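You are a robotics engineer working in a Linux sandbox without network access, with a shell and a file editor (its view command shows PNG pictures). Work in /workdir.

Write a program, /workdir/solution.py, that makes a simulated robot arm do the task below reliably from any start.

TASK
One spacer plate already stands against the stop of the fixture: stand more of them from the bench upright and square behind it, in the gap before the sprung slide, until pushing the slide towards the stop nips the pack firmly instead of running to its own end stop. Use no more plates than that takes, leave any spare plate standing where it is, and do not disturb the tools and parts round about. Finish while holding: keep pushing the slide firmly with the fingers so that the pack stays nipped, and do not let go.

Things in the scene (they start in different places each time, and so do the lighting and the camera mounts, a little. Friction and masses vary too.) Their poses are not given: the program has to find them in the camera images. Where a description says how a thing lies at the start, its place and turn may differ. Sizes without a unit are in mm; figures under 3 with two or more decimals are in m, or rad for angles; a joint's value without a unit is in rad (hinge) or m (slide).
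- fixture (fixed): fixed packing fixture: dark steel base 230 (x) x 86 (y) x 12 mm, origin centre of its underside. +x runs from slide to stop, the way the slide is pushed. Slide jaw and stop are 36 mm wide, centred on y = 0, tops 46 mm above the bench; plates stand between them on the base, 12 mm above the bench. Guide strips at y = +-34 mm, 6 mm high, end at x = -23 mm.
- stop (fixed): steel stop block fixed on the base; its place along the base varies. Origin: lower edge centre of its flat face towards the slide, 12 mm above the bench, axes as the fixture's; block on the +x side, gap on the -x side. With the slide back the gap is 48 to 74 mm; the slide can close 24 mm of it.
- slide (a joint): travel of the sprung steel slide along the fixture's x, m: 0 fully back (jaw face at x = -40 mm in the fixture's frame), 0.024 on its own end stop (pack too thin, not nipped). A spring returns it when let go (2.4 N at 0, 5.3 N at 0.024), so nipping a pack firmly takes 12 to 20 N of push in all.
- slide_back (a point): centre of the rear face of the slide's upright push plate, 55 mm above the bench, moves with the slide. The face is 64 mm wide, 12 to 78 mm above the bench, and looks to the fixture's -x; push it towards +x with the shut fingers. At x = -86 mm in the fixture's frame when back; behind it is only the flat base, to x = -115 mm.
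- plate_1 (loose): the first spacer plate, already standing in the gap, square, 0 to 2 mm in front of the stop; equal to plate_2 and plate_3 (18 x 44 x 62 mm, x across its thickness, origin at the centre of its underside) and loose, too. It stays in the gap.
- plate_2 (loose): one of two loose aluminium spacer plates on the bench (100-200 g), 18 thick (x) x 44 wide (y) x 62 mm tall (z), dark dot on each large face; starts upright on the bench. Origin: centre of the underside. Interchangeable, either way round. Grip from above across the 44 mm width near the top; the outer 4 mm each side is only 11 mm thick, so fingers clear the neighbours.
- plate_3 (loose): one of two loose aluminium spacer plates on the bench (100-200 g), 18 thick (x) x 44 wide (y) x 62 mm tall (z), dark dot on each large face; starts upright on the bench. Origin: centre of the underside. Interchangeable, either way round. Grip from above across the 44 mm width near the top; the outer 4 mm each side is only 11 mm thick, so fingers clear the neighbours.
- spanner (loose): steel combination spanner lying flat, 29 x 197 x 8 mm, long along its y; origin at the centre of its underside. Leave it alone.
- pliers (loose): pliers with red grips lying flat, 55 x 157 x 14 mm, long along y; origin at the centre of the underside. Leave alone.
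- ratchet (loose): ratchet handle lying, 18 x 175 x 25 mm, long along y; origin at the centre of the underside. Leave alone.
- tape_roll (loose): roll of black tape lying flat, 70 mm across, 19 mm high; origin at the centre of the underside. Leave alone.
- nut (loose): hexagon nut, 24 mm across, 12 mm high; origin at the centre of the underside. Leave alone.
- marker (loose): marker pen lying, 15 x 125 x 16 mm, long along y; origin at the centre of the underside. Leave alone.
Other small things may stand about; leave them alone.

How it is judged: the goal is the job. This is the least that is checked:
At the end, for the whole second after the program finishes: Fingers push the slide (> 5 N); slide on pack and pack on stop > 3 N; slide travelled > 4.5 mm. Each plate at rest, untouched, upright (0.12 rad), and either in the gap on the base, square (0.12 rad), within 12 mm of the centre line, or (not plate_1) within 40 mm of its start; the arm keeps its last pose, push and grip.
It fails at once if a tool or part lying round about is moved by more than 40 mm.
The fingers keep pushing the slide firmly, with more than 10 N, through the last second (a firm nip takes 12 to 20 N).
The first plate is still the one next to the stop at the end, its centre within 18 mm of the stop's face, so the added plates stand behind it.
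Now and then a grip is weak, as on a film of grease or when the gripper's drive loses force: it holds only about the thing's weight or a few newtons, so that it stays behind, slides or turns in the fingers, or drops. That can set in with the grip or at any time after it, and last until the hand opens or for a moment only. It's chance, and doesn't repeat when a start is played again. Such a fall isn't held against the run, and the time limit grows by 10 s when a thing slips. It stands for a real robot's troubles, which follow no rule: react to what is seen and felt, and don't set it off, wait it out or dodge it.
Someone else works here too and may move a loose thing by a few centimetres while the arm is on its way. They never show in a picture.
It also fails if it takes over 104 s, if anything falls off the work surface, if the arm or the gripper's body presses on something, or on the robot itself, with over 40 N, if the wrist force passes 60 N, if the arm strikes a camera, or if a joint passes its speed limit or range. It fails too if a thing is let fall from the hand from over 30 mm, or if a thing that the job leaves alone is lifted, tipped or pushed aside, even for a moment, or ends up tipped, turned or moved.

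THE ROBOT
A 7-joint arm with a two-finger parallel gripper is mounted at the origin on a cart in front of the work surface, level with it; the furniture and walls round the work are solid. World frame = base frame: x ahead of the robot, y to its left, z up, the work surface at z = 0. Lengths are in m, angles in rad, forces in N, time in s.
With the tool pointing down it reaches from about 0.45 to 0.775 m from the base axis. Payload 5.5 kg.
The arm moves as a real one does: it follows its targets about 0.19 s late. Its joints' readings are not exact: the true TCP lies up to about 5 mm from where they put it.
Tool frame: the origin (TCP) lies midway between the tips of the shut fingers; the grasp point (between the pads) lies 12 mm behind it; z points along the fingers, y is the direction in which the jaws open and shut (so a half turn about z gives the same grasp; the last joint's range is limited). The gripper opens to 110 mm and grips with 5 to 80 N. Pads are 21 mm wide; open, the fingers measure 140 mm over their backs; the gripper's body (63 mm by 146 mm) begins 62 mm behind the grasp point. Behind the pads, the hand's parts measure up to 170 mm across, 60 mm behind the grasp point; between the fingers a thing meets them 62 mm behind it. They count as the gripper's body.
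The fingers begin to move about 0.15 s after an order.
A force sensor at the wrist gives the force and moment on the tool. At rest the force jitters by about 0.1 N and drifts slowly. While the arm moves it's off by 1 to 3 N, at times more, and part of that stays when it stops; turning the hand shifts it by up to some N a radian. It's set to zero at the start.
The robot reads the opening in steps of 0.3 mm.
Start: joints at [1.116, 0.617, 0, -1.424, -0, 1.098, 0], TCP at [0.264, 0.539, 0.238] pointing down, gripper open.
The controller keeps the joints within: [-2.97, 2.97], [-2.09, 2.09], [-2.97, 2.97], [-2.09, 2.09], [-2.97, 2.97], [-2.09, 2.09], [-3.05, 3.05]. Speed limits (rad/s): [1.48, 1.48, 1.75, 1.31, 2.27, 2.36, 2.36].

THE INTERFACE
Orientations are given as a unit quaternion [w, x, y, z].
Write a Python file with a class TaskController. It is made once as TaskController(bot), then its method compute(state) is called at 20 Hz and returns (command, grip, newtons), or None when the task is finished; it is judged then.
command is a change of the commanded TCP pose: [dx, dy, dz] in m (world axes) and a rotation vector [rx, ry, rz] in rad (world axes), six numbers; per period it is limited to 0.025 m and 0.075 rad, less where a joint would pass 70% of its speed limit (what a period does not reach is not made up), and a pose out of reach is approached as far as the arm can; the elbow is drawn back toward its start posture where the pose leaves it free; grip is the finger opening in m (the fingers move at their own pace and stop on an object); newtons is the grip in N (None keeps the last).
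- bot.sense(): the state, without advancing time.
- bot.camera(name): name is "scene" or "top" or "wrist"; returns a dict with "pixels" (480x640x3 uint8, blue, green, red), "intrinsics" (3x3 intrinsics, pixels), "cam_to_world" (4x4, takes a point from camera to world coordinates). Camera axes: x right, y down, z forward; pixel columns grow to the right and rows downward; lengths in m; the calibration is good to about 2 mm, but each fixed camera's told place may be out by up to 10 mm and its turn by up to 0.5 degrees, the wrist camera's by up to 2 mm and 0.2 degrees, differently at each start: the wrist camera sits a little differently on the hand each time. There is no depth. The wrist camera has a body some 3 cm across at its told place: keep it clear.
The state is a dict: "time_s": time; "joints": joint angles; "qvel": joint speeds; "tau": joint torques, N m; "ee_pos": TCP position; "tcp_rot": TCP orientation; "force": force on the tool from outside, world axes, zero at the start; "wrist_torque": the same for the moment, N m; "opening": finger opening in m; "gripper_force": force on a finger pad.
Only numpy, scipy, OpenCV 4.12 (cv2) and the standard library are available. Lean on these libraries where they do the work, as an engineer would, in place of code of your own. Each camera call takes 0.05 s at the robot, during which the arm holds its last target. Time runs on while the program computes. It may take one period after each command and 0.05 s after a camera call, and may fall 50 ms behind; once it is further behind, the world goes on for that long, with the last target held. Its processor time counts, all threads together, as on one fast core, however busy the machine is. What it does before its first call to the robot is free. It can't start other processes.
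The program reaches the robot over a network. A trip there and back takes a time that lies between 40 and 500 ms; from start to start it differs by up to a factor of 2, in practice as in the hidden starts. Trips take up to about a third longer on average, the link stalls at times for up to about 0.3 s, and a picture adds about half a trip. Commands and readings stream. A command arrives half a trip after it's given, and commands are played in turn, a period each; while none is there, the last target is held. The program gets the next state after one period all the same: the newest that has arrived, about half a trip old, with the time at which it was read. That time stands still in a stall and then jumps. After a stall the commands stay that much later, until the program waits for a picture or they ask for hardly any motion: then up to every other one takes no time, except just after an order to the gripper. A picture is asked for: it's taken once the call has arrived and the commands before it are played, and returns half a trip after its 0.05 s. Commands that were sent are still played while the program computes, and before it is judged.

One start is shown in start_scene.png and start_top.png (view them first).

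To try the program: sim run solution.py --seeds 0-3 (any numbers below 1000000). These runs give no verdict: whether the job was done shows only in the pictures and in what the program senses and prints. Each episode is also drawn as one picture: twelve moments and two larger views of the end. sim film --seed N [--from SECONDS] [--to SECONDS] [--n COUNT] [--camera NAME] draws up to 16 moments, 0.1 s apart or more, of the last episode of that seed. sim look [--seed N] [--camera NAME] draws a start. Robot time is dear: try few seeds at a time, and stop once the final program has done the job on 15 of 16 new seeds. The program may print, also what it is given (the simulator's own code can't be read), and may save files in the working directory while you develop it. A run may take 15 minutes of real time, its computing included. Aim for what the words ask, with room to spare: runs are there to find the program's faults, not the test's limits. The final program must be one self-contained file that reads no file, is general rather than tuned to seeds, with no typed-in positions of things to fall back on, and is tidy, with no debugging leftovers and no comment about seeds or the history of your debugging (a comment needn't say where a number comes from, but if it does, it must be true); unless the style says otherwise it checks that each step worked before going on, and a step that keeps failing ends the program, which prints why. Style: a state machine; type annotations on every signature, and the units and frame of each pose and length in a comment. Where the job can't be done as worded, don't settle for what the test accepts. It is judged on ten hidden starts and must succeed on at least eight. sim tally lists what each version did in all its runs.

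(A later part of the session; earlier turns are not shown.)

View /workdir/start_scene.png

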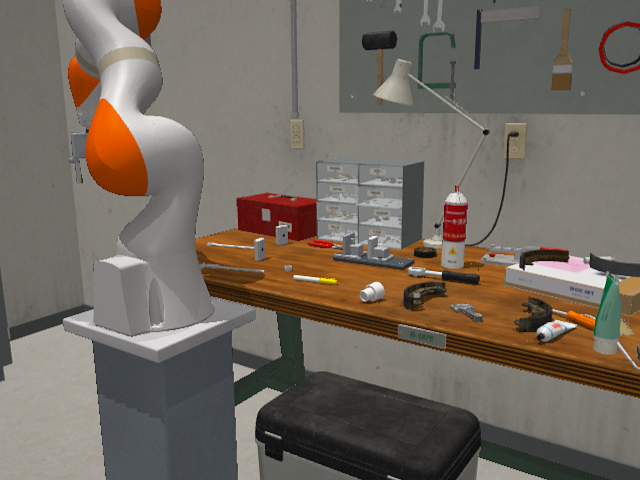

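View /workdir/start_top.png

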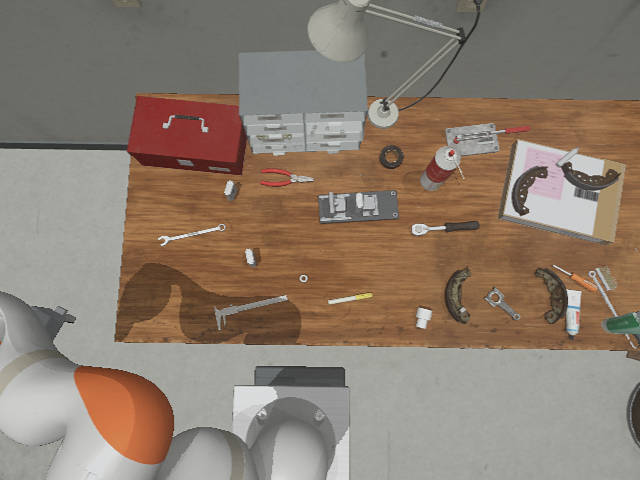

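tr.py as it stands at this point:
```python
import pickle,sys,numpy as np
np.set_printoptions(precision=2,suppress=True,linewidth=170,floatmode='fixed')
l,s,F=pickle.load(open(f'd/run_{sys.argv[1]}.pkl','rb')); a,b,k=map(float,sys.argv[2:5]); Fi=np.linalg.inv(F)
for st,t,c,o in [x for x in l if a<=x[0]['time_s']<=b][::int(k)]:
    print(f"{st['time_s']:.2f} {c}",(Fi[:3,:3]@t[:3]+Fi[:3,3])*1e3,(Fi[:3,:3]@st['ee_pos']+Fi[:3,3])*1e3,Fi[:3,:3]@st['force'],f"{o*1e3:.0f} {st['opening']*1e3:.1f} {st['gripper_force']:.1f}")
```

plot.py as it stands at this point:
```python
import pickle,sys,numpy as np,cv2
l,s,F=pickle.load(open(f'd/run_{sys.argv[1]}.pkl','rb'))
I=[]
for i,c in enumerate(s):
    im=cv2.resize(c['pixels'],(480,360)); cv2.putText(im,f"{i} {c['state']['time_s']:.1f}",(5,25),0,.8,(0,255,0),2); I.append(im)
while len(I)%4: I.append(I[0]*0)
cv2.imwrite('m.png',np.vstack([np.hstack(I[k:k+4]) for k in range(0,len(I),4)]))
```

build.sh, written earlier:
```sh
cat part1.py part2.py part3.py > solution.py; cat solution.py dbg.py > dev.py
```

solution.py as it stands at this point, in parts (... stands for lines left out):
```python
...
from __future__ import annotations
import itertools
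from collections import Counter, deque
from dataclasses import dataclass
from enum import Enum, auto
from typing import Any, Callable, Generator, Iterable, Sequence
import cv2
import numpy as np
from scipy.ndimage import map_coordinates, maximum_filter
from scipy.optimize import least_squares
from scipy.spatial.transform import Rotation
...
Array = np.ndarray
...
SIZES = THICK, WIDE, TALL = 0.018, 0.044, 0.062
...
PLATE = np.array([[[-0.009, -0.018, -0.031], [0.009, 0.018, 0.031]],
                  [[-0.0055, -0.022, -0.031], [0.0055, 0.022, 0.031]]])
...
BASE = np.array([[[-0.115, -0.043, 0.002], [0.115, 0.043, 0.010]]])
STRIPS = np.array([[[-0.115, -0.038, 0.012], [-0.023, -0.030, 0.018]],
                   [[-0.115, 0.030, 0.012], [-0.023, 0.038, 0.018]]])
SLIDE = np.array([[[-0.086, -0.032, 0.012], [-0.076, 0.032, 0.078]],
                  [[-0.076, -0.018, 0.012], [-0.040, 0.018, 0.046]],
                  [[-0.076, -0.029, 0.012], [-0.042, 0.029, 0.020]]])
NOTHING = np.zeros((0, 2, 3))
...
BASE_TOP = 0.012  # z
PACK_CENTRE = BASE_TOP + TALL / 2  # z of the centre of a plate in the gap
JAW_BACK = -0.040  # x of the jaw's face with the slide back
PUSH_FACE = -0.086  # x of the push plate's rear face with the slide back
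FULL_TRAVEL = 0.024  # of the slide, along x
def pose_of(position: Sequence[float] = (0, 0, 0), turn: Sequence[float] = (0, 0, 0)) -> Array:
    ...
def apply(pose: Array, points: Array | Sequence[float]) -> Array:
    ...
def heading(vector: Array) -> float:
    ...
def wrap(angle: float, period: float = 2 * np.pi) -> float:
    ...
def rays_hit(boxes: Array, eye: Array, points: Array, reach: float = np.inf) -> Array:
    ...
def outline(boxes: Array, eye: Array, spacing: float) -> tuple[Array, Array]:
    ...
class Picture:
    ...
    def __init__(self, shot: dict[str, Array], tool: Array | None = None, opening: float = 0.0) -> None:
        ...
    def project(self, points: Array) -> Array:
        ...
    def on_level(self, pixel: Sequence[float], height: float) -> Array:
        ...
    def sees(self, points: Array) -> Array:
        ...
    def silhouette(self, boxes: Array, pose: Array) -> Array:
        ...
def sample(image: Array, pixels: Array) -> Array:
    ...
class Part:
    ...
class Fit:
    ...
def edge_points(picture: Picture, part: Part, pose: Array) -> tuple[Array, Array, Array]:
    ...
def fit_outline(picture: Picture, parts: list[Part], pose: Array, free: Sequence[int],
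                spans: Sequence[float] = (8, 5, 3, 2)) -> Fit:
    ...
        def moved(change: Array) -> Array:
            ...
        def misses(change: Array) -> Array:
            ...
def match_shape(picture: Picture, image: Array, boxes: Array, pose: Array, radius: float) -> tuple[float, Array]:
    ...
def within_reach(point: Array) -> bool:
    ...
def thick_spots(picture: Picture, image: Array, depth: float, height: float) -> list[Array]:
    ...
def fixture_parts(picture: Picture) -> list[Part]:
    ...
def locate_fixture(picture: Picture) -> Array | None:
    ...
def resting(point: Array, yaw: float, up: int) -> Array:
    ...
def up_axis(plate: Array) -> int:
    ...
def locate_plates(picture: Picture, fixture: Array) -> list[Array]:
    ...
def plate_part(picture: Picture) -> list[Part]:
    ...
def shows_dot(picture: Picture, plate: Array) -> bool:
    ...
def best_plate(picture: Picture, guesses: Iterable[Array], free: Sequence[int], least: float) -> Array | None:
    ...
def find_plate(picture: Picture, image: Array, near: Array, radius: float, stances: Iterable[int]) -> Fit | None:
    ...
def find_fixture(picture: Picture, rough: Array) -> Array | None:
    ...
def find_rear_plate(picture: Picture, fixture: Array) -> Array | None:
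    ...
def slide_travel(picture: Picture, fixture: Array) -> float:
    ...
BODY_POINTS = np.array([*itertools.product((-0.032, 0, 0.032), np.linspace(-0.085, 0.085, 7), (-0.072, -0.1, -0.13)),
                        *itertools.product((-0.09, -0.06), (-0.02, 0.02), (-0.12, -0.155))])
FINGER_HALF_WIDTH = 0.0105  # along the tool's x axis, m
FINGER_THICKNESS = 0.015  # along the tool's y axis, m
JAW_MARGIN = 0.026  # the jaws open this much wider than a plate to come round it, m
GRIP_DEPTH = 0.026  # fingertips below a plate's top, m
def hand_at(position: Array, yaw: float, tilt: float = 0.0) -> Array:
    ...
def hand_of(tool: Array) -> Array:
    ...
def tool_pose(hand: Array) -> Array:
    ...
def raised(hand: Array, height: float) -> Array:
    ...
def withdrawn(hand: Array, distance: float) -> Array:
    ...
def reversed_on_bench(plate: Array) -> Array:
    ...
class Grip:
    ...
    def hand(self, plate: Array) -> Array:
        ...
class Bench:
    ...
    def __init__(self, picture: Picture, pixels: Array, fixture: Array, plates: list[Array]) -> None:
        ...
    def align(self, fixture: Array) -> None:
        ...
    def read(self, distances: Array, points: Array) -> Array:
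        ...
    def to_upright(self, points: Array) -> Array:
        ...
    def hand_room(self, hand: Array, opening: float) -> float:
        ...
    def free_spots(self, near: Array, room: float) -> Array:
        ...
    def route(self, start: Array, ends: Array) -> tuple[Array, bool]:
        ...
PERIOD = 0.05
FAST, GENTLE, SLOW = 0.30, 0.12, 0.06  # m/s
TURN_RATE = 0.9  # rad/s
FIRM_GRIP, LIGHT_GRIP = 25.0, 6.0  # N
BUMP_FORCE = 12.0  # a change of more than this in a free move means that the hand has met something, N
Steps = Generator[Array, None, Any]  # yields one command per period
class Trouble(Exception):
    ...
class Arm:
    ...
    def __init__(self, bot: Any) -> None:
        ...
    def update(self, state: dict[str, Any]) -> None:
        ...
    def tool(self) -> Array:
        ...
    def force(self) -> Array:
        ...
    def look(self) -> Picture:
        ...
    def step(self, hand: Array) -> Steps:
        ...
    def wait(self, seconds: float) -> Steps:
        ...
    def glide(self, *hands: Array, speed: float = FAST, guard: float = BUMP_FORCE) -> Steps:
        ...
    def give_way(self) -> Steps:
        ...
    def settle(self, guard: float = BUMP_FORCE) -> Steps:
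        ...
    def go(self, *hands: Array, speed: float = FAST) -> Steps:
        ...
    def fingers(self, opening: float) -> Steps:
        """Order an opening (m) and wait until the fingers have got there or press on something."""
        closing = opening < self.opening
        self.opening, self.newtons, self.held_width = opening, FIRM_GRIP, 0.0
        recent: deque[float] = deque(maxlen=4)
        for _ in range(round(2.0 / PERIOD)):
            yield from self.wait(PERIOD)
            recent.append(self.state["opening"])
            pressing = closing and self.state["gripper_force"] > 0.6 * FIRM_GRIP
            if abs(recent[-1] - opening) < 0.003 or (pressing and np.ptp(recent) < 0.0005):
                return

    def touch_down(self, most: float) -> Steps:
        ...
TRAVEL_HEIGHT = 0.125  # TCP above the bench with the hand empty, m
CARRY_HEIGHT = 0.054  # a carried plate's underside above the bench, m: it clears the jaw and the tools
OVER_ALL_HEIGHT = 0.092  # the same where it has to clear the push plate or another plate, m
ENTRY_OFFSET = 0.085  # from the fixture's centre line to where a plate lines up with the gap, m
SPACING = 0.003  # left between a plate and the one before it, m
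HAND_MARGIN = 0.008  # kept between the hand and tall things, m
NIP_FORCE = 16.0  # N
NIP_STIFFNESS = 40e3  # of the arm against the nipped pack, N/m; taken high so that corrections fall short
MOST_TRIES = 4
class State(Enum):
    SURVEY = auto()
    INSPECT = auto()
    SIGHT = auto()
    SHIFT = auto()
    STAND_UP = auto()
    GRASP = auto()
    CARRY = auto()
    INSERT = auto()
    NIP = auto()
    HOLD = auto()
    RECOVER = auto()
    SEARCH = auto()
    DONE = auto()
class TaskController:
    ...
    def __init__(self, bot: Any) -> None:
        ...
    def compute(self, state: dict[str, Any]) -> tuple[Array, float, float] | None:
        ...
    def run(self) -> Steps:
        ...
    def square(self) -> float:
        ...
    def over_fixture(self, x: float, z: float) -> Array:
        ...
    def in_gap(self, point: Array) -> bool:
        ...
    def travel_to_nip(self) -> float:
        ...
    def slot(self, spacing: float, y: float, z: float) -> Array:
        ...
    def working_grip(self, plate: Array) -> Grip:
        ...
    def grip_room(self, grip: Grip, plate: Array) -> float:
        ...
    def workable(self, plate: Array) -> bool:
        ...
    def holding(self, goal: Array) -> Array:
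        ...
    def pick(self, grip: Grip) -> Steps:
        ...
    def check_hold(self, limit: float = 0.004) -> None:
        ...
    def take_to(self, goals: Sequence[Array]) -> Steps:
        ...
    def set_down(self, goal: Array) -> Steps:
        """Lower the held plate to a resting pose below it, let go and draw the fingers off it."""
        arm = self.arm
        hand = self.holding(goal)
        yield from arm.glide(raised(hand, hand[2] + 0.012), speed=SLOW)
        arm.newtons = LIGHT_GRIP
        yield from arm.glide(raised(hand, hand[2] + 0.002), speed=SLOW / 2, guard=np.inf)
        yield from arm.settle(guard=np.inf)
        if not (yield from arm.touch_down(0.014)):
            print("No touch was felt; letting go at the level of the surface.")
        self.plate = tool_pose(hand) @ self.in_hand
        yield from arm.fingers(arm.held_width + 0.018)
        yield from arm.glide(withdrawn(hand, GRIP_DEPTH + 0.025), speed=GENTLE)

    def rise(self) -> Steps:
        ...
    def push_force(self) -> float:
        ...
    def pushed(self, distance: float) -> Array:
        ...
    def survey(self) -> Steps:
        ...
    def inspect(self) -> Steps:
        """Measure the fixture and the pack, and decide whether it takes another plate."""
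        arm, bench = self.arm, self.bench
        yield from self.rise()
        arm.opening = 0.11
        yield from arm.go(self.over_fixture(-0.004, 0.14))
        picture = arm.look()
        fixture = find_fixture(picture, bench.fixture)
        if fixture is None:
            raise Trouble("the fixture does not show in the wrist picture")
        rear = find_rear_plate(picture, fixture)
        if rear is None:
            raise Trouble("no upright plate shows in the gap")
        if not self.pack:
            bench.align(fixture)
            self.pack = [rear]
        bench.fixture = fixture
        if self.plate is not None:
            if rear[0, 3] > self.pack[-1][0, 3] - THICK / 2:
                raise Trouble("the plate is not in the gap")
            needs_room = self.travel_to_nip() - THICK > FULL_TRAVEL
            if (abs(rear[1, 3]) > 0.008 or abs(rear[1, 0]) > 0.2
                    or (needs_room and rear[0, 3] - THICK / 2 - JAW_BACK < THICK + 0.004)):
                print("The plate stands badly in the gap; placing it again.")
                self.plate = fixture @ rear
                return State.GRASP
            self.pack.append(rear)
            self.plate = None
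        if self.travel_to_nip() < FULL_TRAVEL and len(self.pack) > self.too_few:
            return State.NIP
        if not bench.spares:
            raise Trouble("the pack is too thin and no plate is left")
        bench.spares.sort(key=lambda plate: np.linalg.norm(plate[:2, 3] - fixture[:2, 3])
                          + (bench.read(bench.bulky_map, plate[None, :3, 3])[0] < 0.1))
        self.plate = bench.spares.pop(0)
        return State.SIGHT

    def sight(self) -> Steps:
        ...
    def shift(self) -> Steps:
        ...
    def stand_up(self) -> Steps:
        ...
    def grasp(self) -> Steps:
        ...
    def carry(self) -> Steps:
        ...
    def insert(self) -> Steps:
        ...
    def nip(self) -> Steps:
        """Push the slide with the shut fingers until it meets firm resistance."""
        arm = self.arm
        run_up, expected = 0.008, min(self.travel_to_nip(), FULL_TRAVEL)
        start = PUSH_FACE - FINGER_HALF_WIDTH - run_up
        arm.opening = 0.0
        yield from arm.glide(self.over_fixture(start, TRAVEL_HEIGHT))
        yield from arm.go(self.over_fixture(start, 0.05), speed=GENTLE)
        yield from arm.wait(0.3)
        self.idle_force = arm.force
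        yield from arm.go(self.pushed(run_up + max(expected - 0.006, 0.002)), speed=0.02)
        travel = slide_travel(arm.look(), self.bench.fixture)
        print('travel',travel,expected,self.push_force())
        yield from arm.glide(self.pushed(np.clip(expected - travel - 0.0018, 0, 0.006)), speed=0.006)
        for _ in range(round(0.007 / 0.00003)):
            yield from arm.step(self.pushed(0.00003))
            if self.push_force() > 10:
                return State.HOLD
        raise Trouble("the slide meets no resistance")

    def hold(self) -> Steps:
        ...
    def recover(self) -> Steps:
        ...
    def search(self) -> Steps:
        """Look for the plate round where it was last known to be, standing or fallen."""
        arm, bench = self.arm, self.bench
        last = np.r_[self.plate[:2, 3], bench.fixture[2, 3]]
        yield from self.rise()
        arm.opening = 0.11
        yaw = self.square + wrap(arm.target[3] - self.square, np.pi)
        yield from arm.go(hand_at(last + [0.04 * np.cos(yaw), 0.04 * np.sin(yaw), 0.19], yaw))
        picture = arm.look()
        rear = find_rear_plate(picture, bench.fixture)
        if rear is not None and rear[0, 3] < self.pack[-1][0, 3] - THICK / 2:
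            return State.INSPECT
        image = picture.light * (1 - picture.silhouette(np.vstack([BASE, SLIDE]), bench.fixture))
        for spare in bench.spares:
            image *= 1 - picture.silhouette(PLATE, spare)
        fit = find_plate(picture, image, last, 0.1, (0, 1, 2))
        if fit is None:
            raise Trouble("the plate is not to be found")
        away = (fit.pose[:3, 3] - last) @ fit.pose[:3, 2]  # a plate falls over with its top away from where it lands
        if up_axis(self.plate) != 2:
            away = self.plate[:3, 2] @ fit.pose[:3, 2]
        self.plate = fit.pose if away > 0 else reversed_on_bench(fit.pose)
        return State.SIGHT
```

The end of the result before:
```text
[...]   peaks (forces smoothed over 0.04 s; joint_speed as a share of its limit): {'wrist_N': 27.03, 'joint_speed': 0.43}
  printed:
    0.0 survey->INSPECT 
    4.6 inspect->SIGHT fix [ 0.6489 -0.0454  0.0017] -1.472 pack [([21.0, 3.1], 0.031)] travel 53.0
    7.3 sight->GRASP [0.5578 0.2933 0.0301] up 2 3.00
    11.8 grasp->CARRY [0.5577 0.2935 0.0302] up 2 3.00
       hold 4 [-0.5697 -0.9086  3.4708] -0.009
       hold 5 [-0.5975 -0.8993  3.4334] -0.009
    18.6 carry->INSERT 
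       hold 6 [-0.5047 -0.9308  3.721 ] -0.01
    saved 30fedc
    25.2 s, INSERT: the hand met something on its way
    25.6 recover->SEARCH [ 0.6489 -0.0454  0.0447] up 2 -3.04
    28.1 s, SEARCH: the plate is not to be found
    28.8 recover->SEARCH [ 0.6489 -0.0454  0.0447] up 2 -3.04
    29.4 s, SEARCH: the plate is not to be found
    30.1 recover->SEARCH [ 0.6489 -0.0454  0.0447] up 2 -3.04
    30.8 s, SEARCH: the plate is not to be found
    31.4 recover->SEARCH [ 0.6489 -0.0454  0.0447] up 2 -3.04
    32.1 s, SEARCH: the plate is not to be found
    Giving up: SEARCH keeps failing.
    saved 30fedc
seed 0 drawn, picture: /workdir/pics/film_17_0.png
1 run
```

```bash
cd /workdir; python3 tr.py 30fedc 23.2 26 1; python3 plot.py 30fedc
```

View /workdir/m.png

```text
23.21 insert [ 0.53 -0.93 48.22] [ 0.54 -1.00 48.85] [-0.16 -1.10 -1.57] 0 44.0 6.0
23.26 insert [ 0.53 -0.93 47.97] [ 0.53 -1.01 48.74] [-0.10 -1.12 -1.47] 0 44.0 6.0
23.30 insert [ 0.53 -0.93 47.72] [ 0.54 -0.99 48.70] [-0.16 -1.05 -1.49] 0 44.0 6.0
23.34 insert [ 0.53 -0.93 47.47] [ 0.57 -0.99 48.69] [-0.12 -0.99 -1.56] 0 44.0 6.0
23.39 insert [ 0.53 -0.93 47.22] [ 0.58 -1.00 48.66] [-0.16 -1.11 -1.55] 0 44.0 6.0
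23.46 insert [ 0.53 -0.93 46.97] [ 0.55 -1.02 48.64] [-0.14 -1.06 -1.41] 0 44.0 6.0
23.49 insert [ 0.53 -0.93 46.72] [ 0.57 -0.99 48.65] [-0.26 -0.98 -1.42] 0 44.0 6.0
23.52 insert [ 0.53 -0.93 46.47] [ 0.54 -0.97 48.65] [-0.21 -1.06 -1.39] 0 44.0 6.0
23.57 insert [ 0.53 -0.93 46.22] [ 0.52 -0.99 48.56] [-0.07 -0.93 -1.47] 0 44.0 6.0
23.62 insert [ 0.53 -0.93 45.97] [ 0.55 -1.00 48.40] [ 0.06 -0.95 -1.63] 0 44.0 6.0
23.71 insert [ 0.53 -0.93 45.72] [ 0.54 -0.98 48.10] [ 0.12 -1.34 -1.38] 0 44.0 6.0
23.75 insert [ 0.53 -0.93 45.47] [ 0.55 -0.97 47.94] [-0.08 -1.26 -1.49] 0 44.0 6.0
23.80 insert [ 0.53 -0.93 45.22] [ 0.55 -0.98 47.69] [-0.04 -0.94 -1.54] 0 44.0 6.0
23.86 insert [ 0.53 -0.93 44.97] [ 0.52 -0.99 47.39] [-0.02 -0.93 -1.63] 0 44.0 6.0
23.89 insert [ 0.53 -0.93 44.72] [ 0.52 -0.98 47.25] [ 0.01 -0.98 -1.68] 0 44.0 6.0
23.94 insert [ 0.53 -0.93 44.47] [ 0.55 -0.98 47.02] [-0.15 -0.73 -1.50] 0 44.0 6.0
24.01 insert [ 0.53 -0.93 44.22] [ 0.53 -0.97 46.68] [-0.15 -1.12 -1.78] 0 44.0 6.0
24.05 insert [ 0.53 -0.93 43.97] [ 0.54 -0.98 46.46] [-0.25 -0.90 -2.06] 0 44.0 6.0
24.06 insert [ 0.53 -0.93 43.72] [ 0.57 -1.01 46.43] [-0.13 -0.96 -2.06] 0 44.0 6.0
24.06 insert [ 0.53 -0.93 43.47] [ 0.57 -1.01 46.43] [-0.13 -0.96 -2.06] 0 44.0 6.0
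24.06 insert [ 0.53 -0.93 43.22] [ 0.57 -1.01 46.43] [-0.13 -0.96 -2.06] 0 44.0 6.0
24.06 insert [ 0.53 -0.93 42.97] [ 0.57 -1.01 46.43] [-0.13 -0.96 -2.06] 0 44.0 6.0
24.27 insert [ 0.53 -0.93 42.97] [ 0.55 -1.00 45.41] [-0.43 -0.87  1.62] 62 44.0 6.0
24.32 insert [ 0.53 -0.93 42.97] [ 0.54 -0.92 45.34] [-0.81 -1.86  6.45] 62 44.0 6.0
24.41 insert [ 0.53 -0.93 42.97] [ 0.50 -0.78 45.26] [-0.94 -2.10 10.25] 62 44.0 6.0
24.45 insert [ 0.53 -0.93 42.97] [ 0.53 -0.74 45.24] [-1.12 -3.02 11.61] 62 44.0 6.0
24.49 insert [ 0.53 -0.93 42.97] [ 0.52 -0.75 45.17] [-1.26 -3.26 12.40] 62 44.0 6.0
24.55 insert [ 0.53 -0.93 42.97] [ 0.49 -0.67 45.14] [-1.52 -2.79 11.53] 62 44.0 6.0
24.60 insert [ 0.53 -0.93 42.97] [ 0.45 -0.69 44.99] [-1.76 -2.94 11.75] 62 44.0 6.0
24.65 insert [ 0.53 -0.93 42.97] [ 0.42 -0.68 44.83] [-1.73 -2.78 11.60] 62 44.0 6.0
24.71 insert [ 0.53 -0.93 42.97] [ 0.48 -0.69 44.58] [-1.72 -2.96 11.69] 62 44.0 6.0
24.76 insert [ 0.53 -0.93 42.97] [ 0.51 -0.66 44.39] [-1.85 -3.18 11.52] 62 44.0 6.0
24.77 insert [ 0.53 -0.93 42.97] [ 0.50 -0.69 44.28] [-1.84 -3.11 11.63] 62 44.0 6.0
24.82 insert [ 0.53 -0.93 42.97] [ 0.48 -0.62 44.17] [-2.05 -5.07 20.79] 62 44.0 25.0
24.91 insert [ 0.53 -0.93 42.97] [ 0.54 -0.49 44.13] [-2.08 -6.21 27.47] 62 44.0 25.0
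24.93 insert [ 0.53 -0.93 42.97] [ 0.55 -0.47 44.10] [-2.05 -6.30 28.22] 62 44.0 25.0
24.96 insert [ 0.53 -0.93 42.97] [ 0.57 -0.49 43.86] [-0.54 -2.80 -1.13] 62 46.8 0.0
25.05 insert [ 0.53 -0.93 43.12] [ 0.53 -0.89 43.10] [ 0.05 -0.92 -0.23] 62 59.6 0.0
25.09 insert [ 0.54 -0.92 43.10] [ 0.54 -0.90 43.05] [-0.09 -0.92 -0.21] 62 61.2 0.0
25.14 insert [ 0.54 -0.91 43.07] [ 0.53 -0.94 42.99] [ 0.05 -0.92 -0.08] 62 61.8 0.0
25.18 insert [ 0.54 -0.90 43.05] [ 0.55 -0.94 42.97] [-0.02 -0.93 -0.16] 62 61.8 0.0
25.23 recover [ 0.54 -0.90 43.05] [ 0.55 -0.94 42.96] [ 0.04 -0.88 -0.09] 62 62.1 0.0
25.30 recover [ 0.54 -0.90 43.05] [ 0.55 -0.95 42.95] [-0.01 -0.89 -0.12] 62 62.1 0.0
25.34 recover [ 0.54 -0.90 43.05] [ 0.57 -0.94 42.95] [-0.12 -0.93 -0.13] 62 62.1 0.0
25.39 recover [ 0.54 -0.90 43.05] [ 0.55 -0.92 42.98] [-0.03 -0.90 -0.20] 62 62.1 0.0
25.41 recover [ 0.54 -0.90 43.05] [ 0.59 -0.92 42.97] [-0.13 -0.92 -0.13] 62 62.1 0.0
25.44 recover [ 0.54 -0.90 43.05] [ 0.56 -0.95 42.94] [-0.08 -0.93 -0.11] 62 62.1 0.0
25.55 recover [ 0.54 -0.90 43.05] [ 0.56 -0.92 42.99] [ 0.06 -0.96 -0.20] 62 62.1 0.0
25.60 recover [ 0.54 -0.90 43.05] [ 0.56 -0.93 43.00] [ 0.10 -0.86 -0.16] 62 62.1 0.0
25.65 search [ 0.54 -0.90 43.44] [ 0.57 -0.92 43.05] [-0.02 -0.86 -0.10] 62 62.1 0.0
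25.70 search [ 0.54 -0.90 45.21] [ 0.56 -0.93 43.03] [ 0.02 -0.92 -0.03] 62 62.1 0.0
25.73 search [ 0.54 -0.90 49.47] [ 0.57 -0.93 43.04] [-0.04 -0.92  0.12] 62 62.1 0.0
25.78 search [ 0.54 -0.90 56.97] [ 0.60 -0.93 43.03] [-0.12 -0.82  0.02] 62 62.1 0.0
25.82 search [ 0.54 -0.90 67.71] [ 0.57 -0.89 43.05] [-0.06 -0.96 -0.02] 62 62.1 0.0
25.87 search [ 0.54 -0.90 80.69] [ 0.57 -0.90 43.06] [-0.06 -0.96  0.04] 62 62.1 0.0
25.93 search [ 0.54 -0.90 94.01] [ 0.58 -0.93 43.02] [ 0.04 -0.86  0.06] 62 62.1 0.0
25.98 search [  0.54  -0.90 105.61] [ 0.57 -0.91 43.03] [-0.08 -0.90  0.10] 62 62.1 0.0
```

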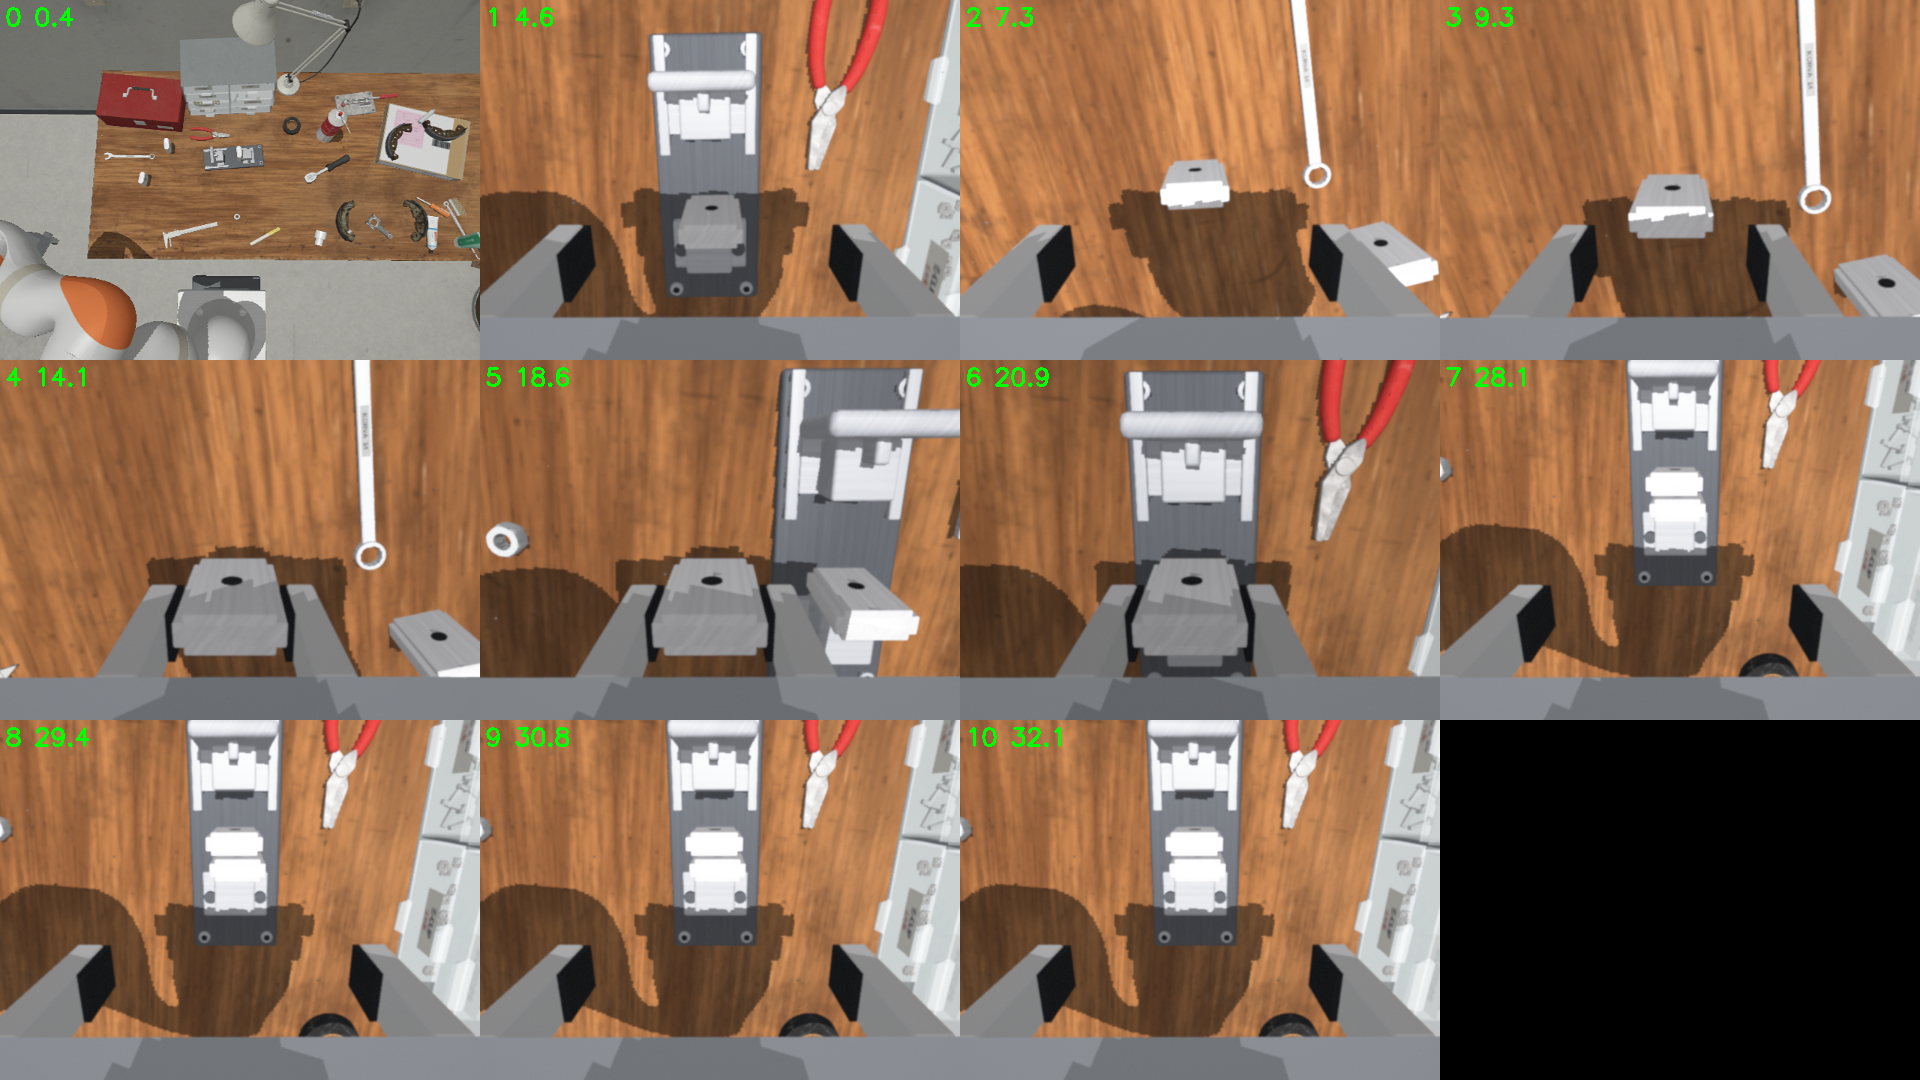

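```bash
cd /workdir; python3 - <<'E'
s=open('part3.py').read()
s=s.replace('''        self.opening, self.newtons, self.held_width = opening, FIRM_GRIP, 0.0
        recent: deque[float] = deque(maxlen=4)
''','''        self.opening, self.held_width = opening, 0.0
        if closing:
            self.newtons = FIRM_GRIP
        recent: deque[float] = deque([np.inf], maxlen=5)
''')
s=s.replace('''            pressing = closing and self.state["gripper_force"] > 0.6 * FIRM_GRIP
            if abs(recent[-1] - opening) < 0.003 or (pressing and np.ptp(recent) < 0.0005):
                return
''','''            pressing = closing and self.state["gripper_force"] > 0.6 * FIRM_GRIP
            if (pressing and np.ptp(recent) < 0.0005) or np.abs(np.array(recent) - opening).max() < 0.012:
                return
''')
s=s.replace("touch_down(0.014)","touch_down(0.011)").replace("self.over_fixture(-0.004, 0.14)","self.over_fixture(-0.015, 0.14)")
s=s.replace('''        yaw = self.square + wrap(arm.target[3] - self.square, np.pi)
        yield from arm.go(hand_at(last + [0.04 * np.cos(yaw), 0.04 * np.sin(yaw), 0.19], yaw))
''','''        yield from arm.go(hand_at(last + [0, 0, 0.19], self.square))
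''')
s=s.replace('''        arm.opening = 0.0
        yield from arm.glide(self.over_fixture(start''','''        arm.opening, arm.newtons = 0.0, FIRM_GRIP
        yield from arm.glide(self.over_fixture(start''')
open('part3.py','w').write(s)
E
sh build.sh; sim run dev.py --seeds 0
```

```text
seed 0: ran (96.31 s, 1.49 s of it while the program computed)
  peaks (forces smoothed over 0.04 s; joint_speed as a share of its limit): {'wrist_N': 15.69, 'joint_speed': 0.42}
  printed:
    0.0 survey->INSPECT 
    4.5 inspect->SIGHT fix [ 0.6491 -0.0453  0.002 ] -1.471 pack [([21.0, 3.1], 0.028)] travel 53.0
    7.3 sight->GRASP [0.5578 0.2933 0.03  ] up 2 3.00
    11.8 grasp->CARRY [0.5577 0.2935 0.0303] up 2 3.00
       hold 4 [-0.5658 -0.9102  3.6721] -0.011
       hold 5 [-0.6912 -0.9251  3.4839] -0.013
    18.6 carry->INSERT 
       hold 6 [-0.5708 -0.9114  3.6775] -0.012
    26.1 insert->INSPECT 
    27.6 inspect->SIGHT fix [ 0.649  -0.0453  0.0021] -1.471 pack [([21.0, 3.1], 0.028), ([0.5, 0.4], 0.006)] travel 35.0
    30.1 sight->SHIFT [0.6883 0.2065 0.0302] up 2 -3.05
       hold 10 [ 0.7436 -0.8962  5.5712] -0.379
       hold 11 [ 1.3337 -0.8809  5.5987] -0.397
    No touch was felt; letting go at the level of the surface.
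    50.5 shift->SIGHT [0.6563 0.2065 0.0331] up 2 -3.05
    57.3 sight->GRASP [0.6561 0.2046 0.03  ] up 2 -3.05
    61.8 grasp->CARRY [0.656  0.2047 0.0298] up 2 -3.05
       hold 14 [-0.7032 -0.9153  3.2322] -0.01
       hold 15 [-0.7527 -0.869   3.2062] -0.01
    68.2 carry->INSERT 
       hold 16 [-0.5729 -0.8815  3.4652] -0.009
    No touch was felt; letting go at the level of the surface.
    76.4 insert->INSPECT 
    77.9 inspect->NIP fix [ 0.649  -0.0453  0.0021] -1.472 pack [([21.0, 3.1], 0.028), ([0.5, 0.4], 0.006), ([-19.9, -0.5], 0.043)] travel 17.0
    travel 0.013800000000000007 0.016986082364064098 4.386063711740857
    90.2 nip->HOLD 
    3 plates nipped with 14.9 N after 18.4 mm of travel.
    94.8 hold->DONE 
    saved 30fedc
seed 0 drawn, picture: /workdir/pics/film_18_0.png
1 run
```

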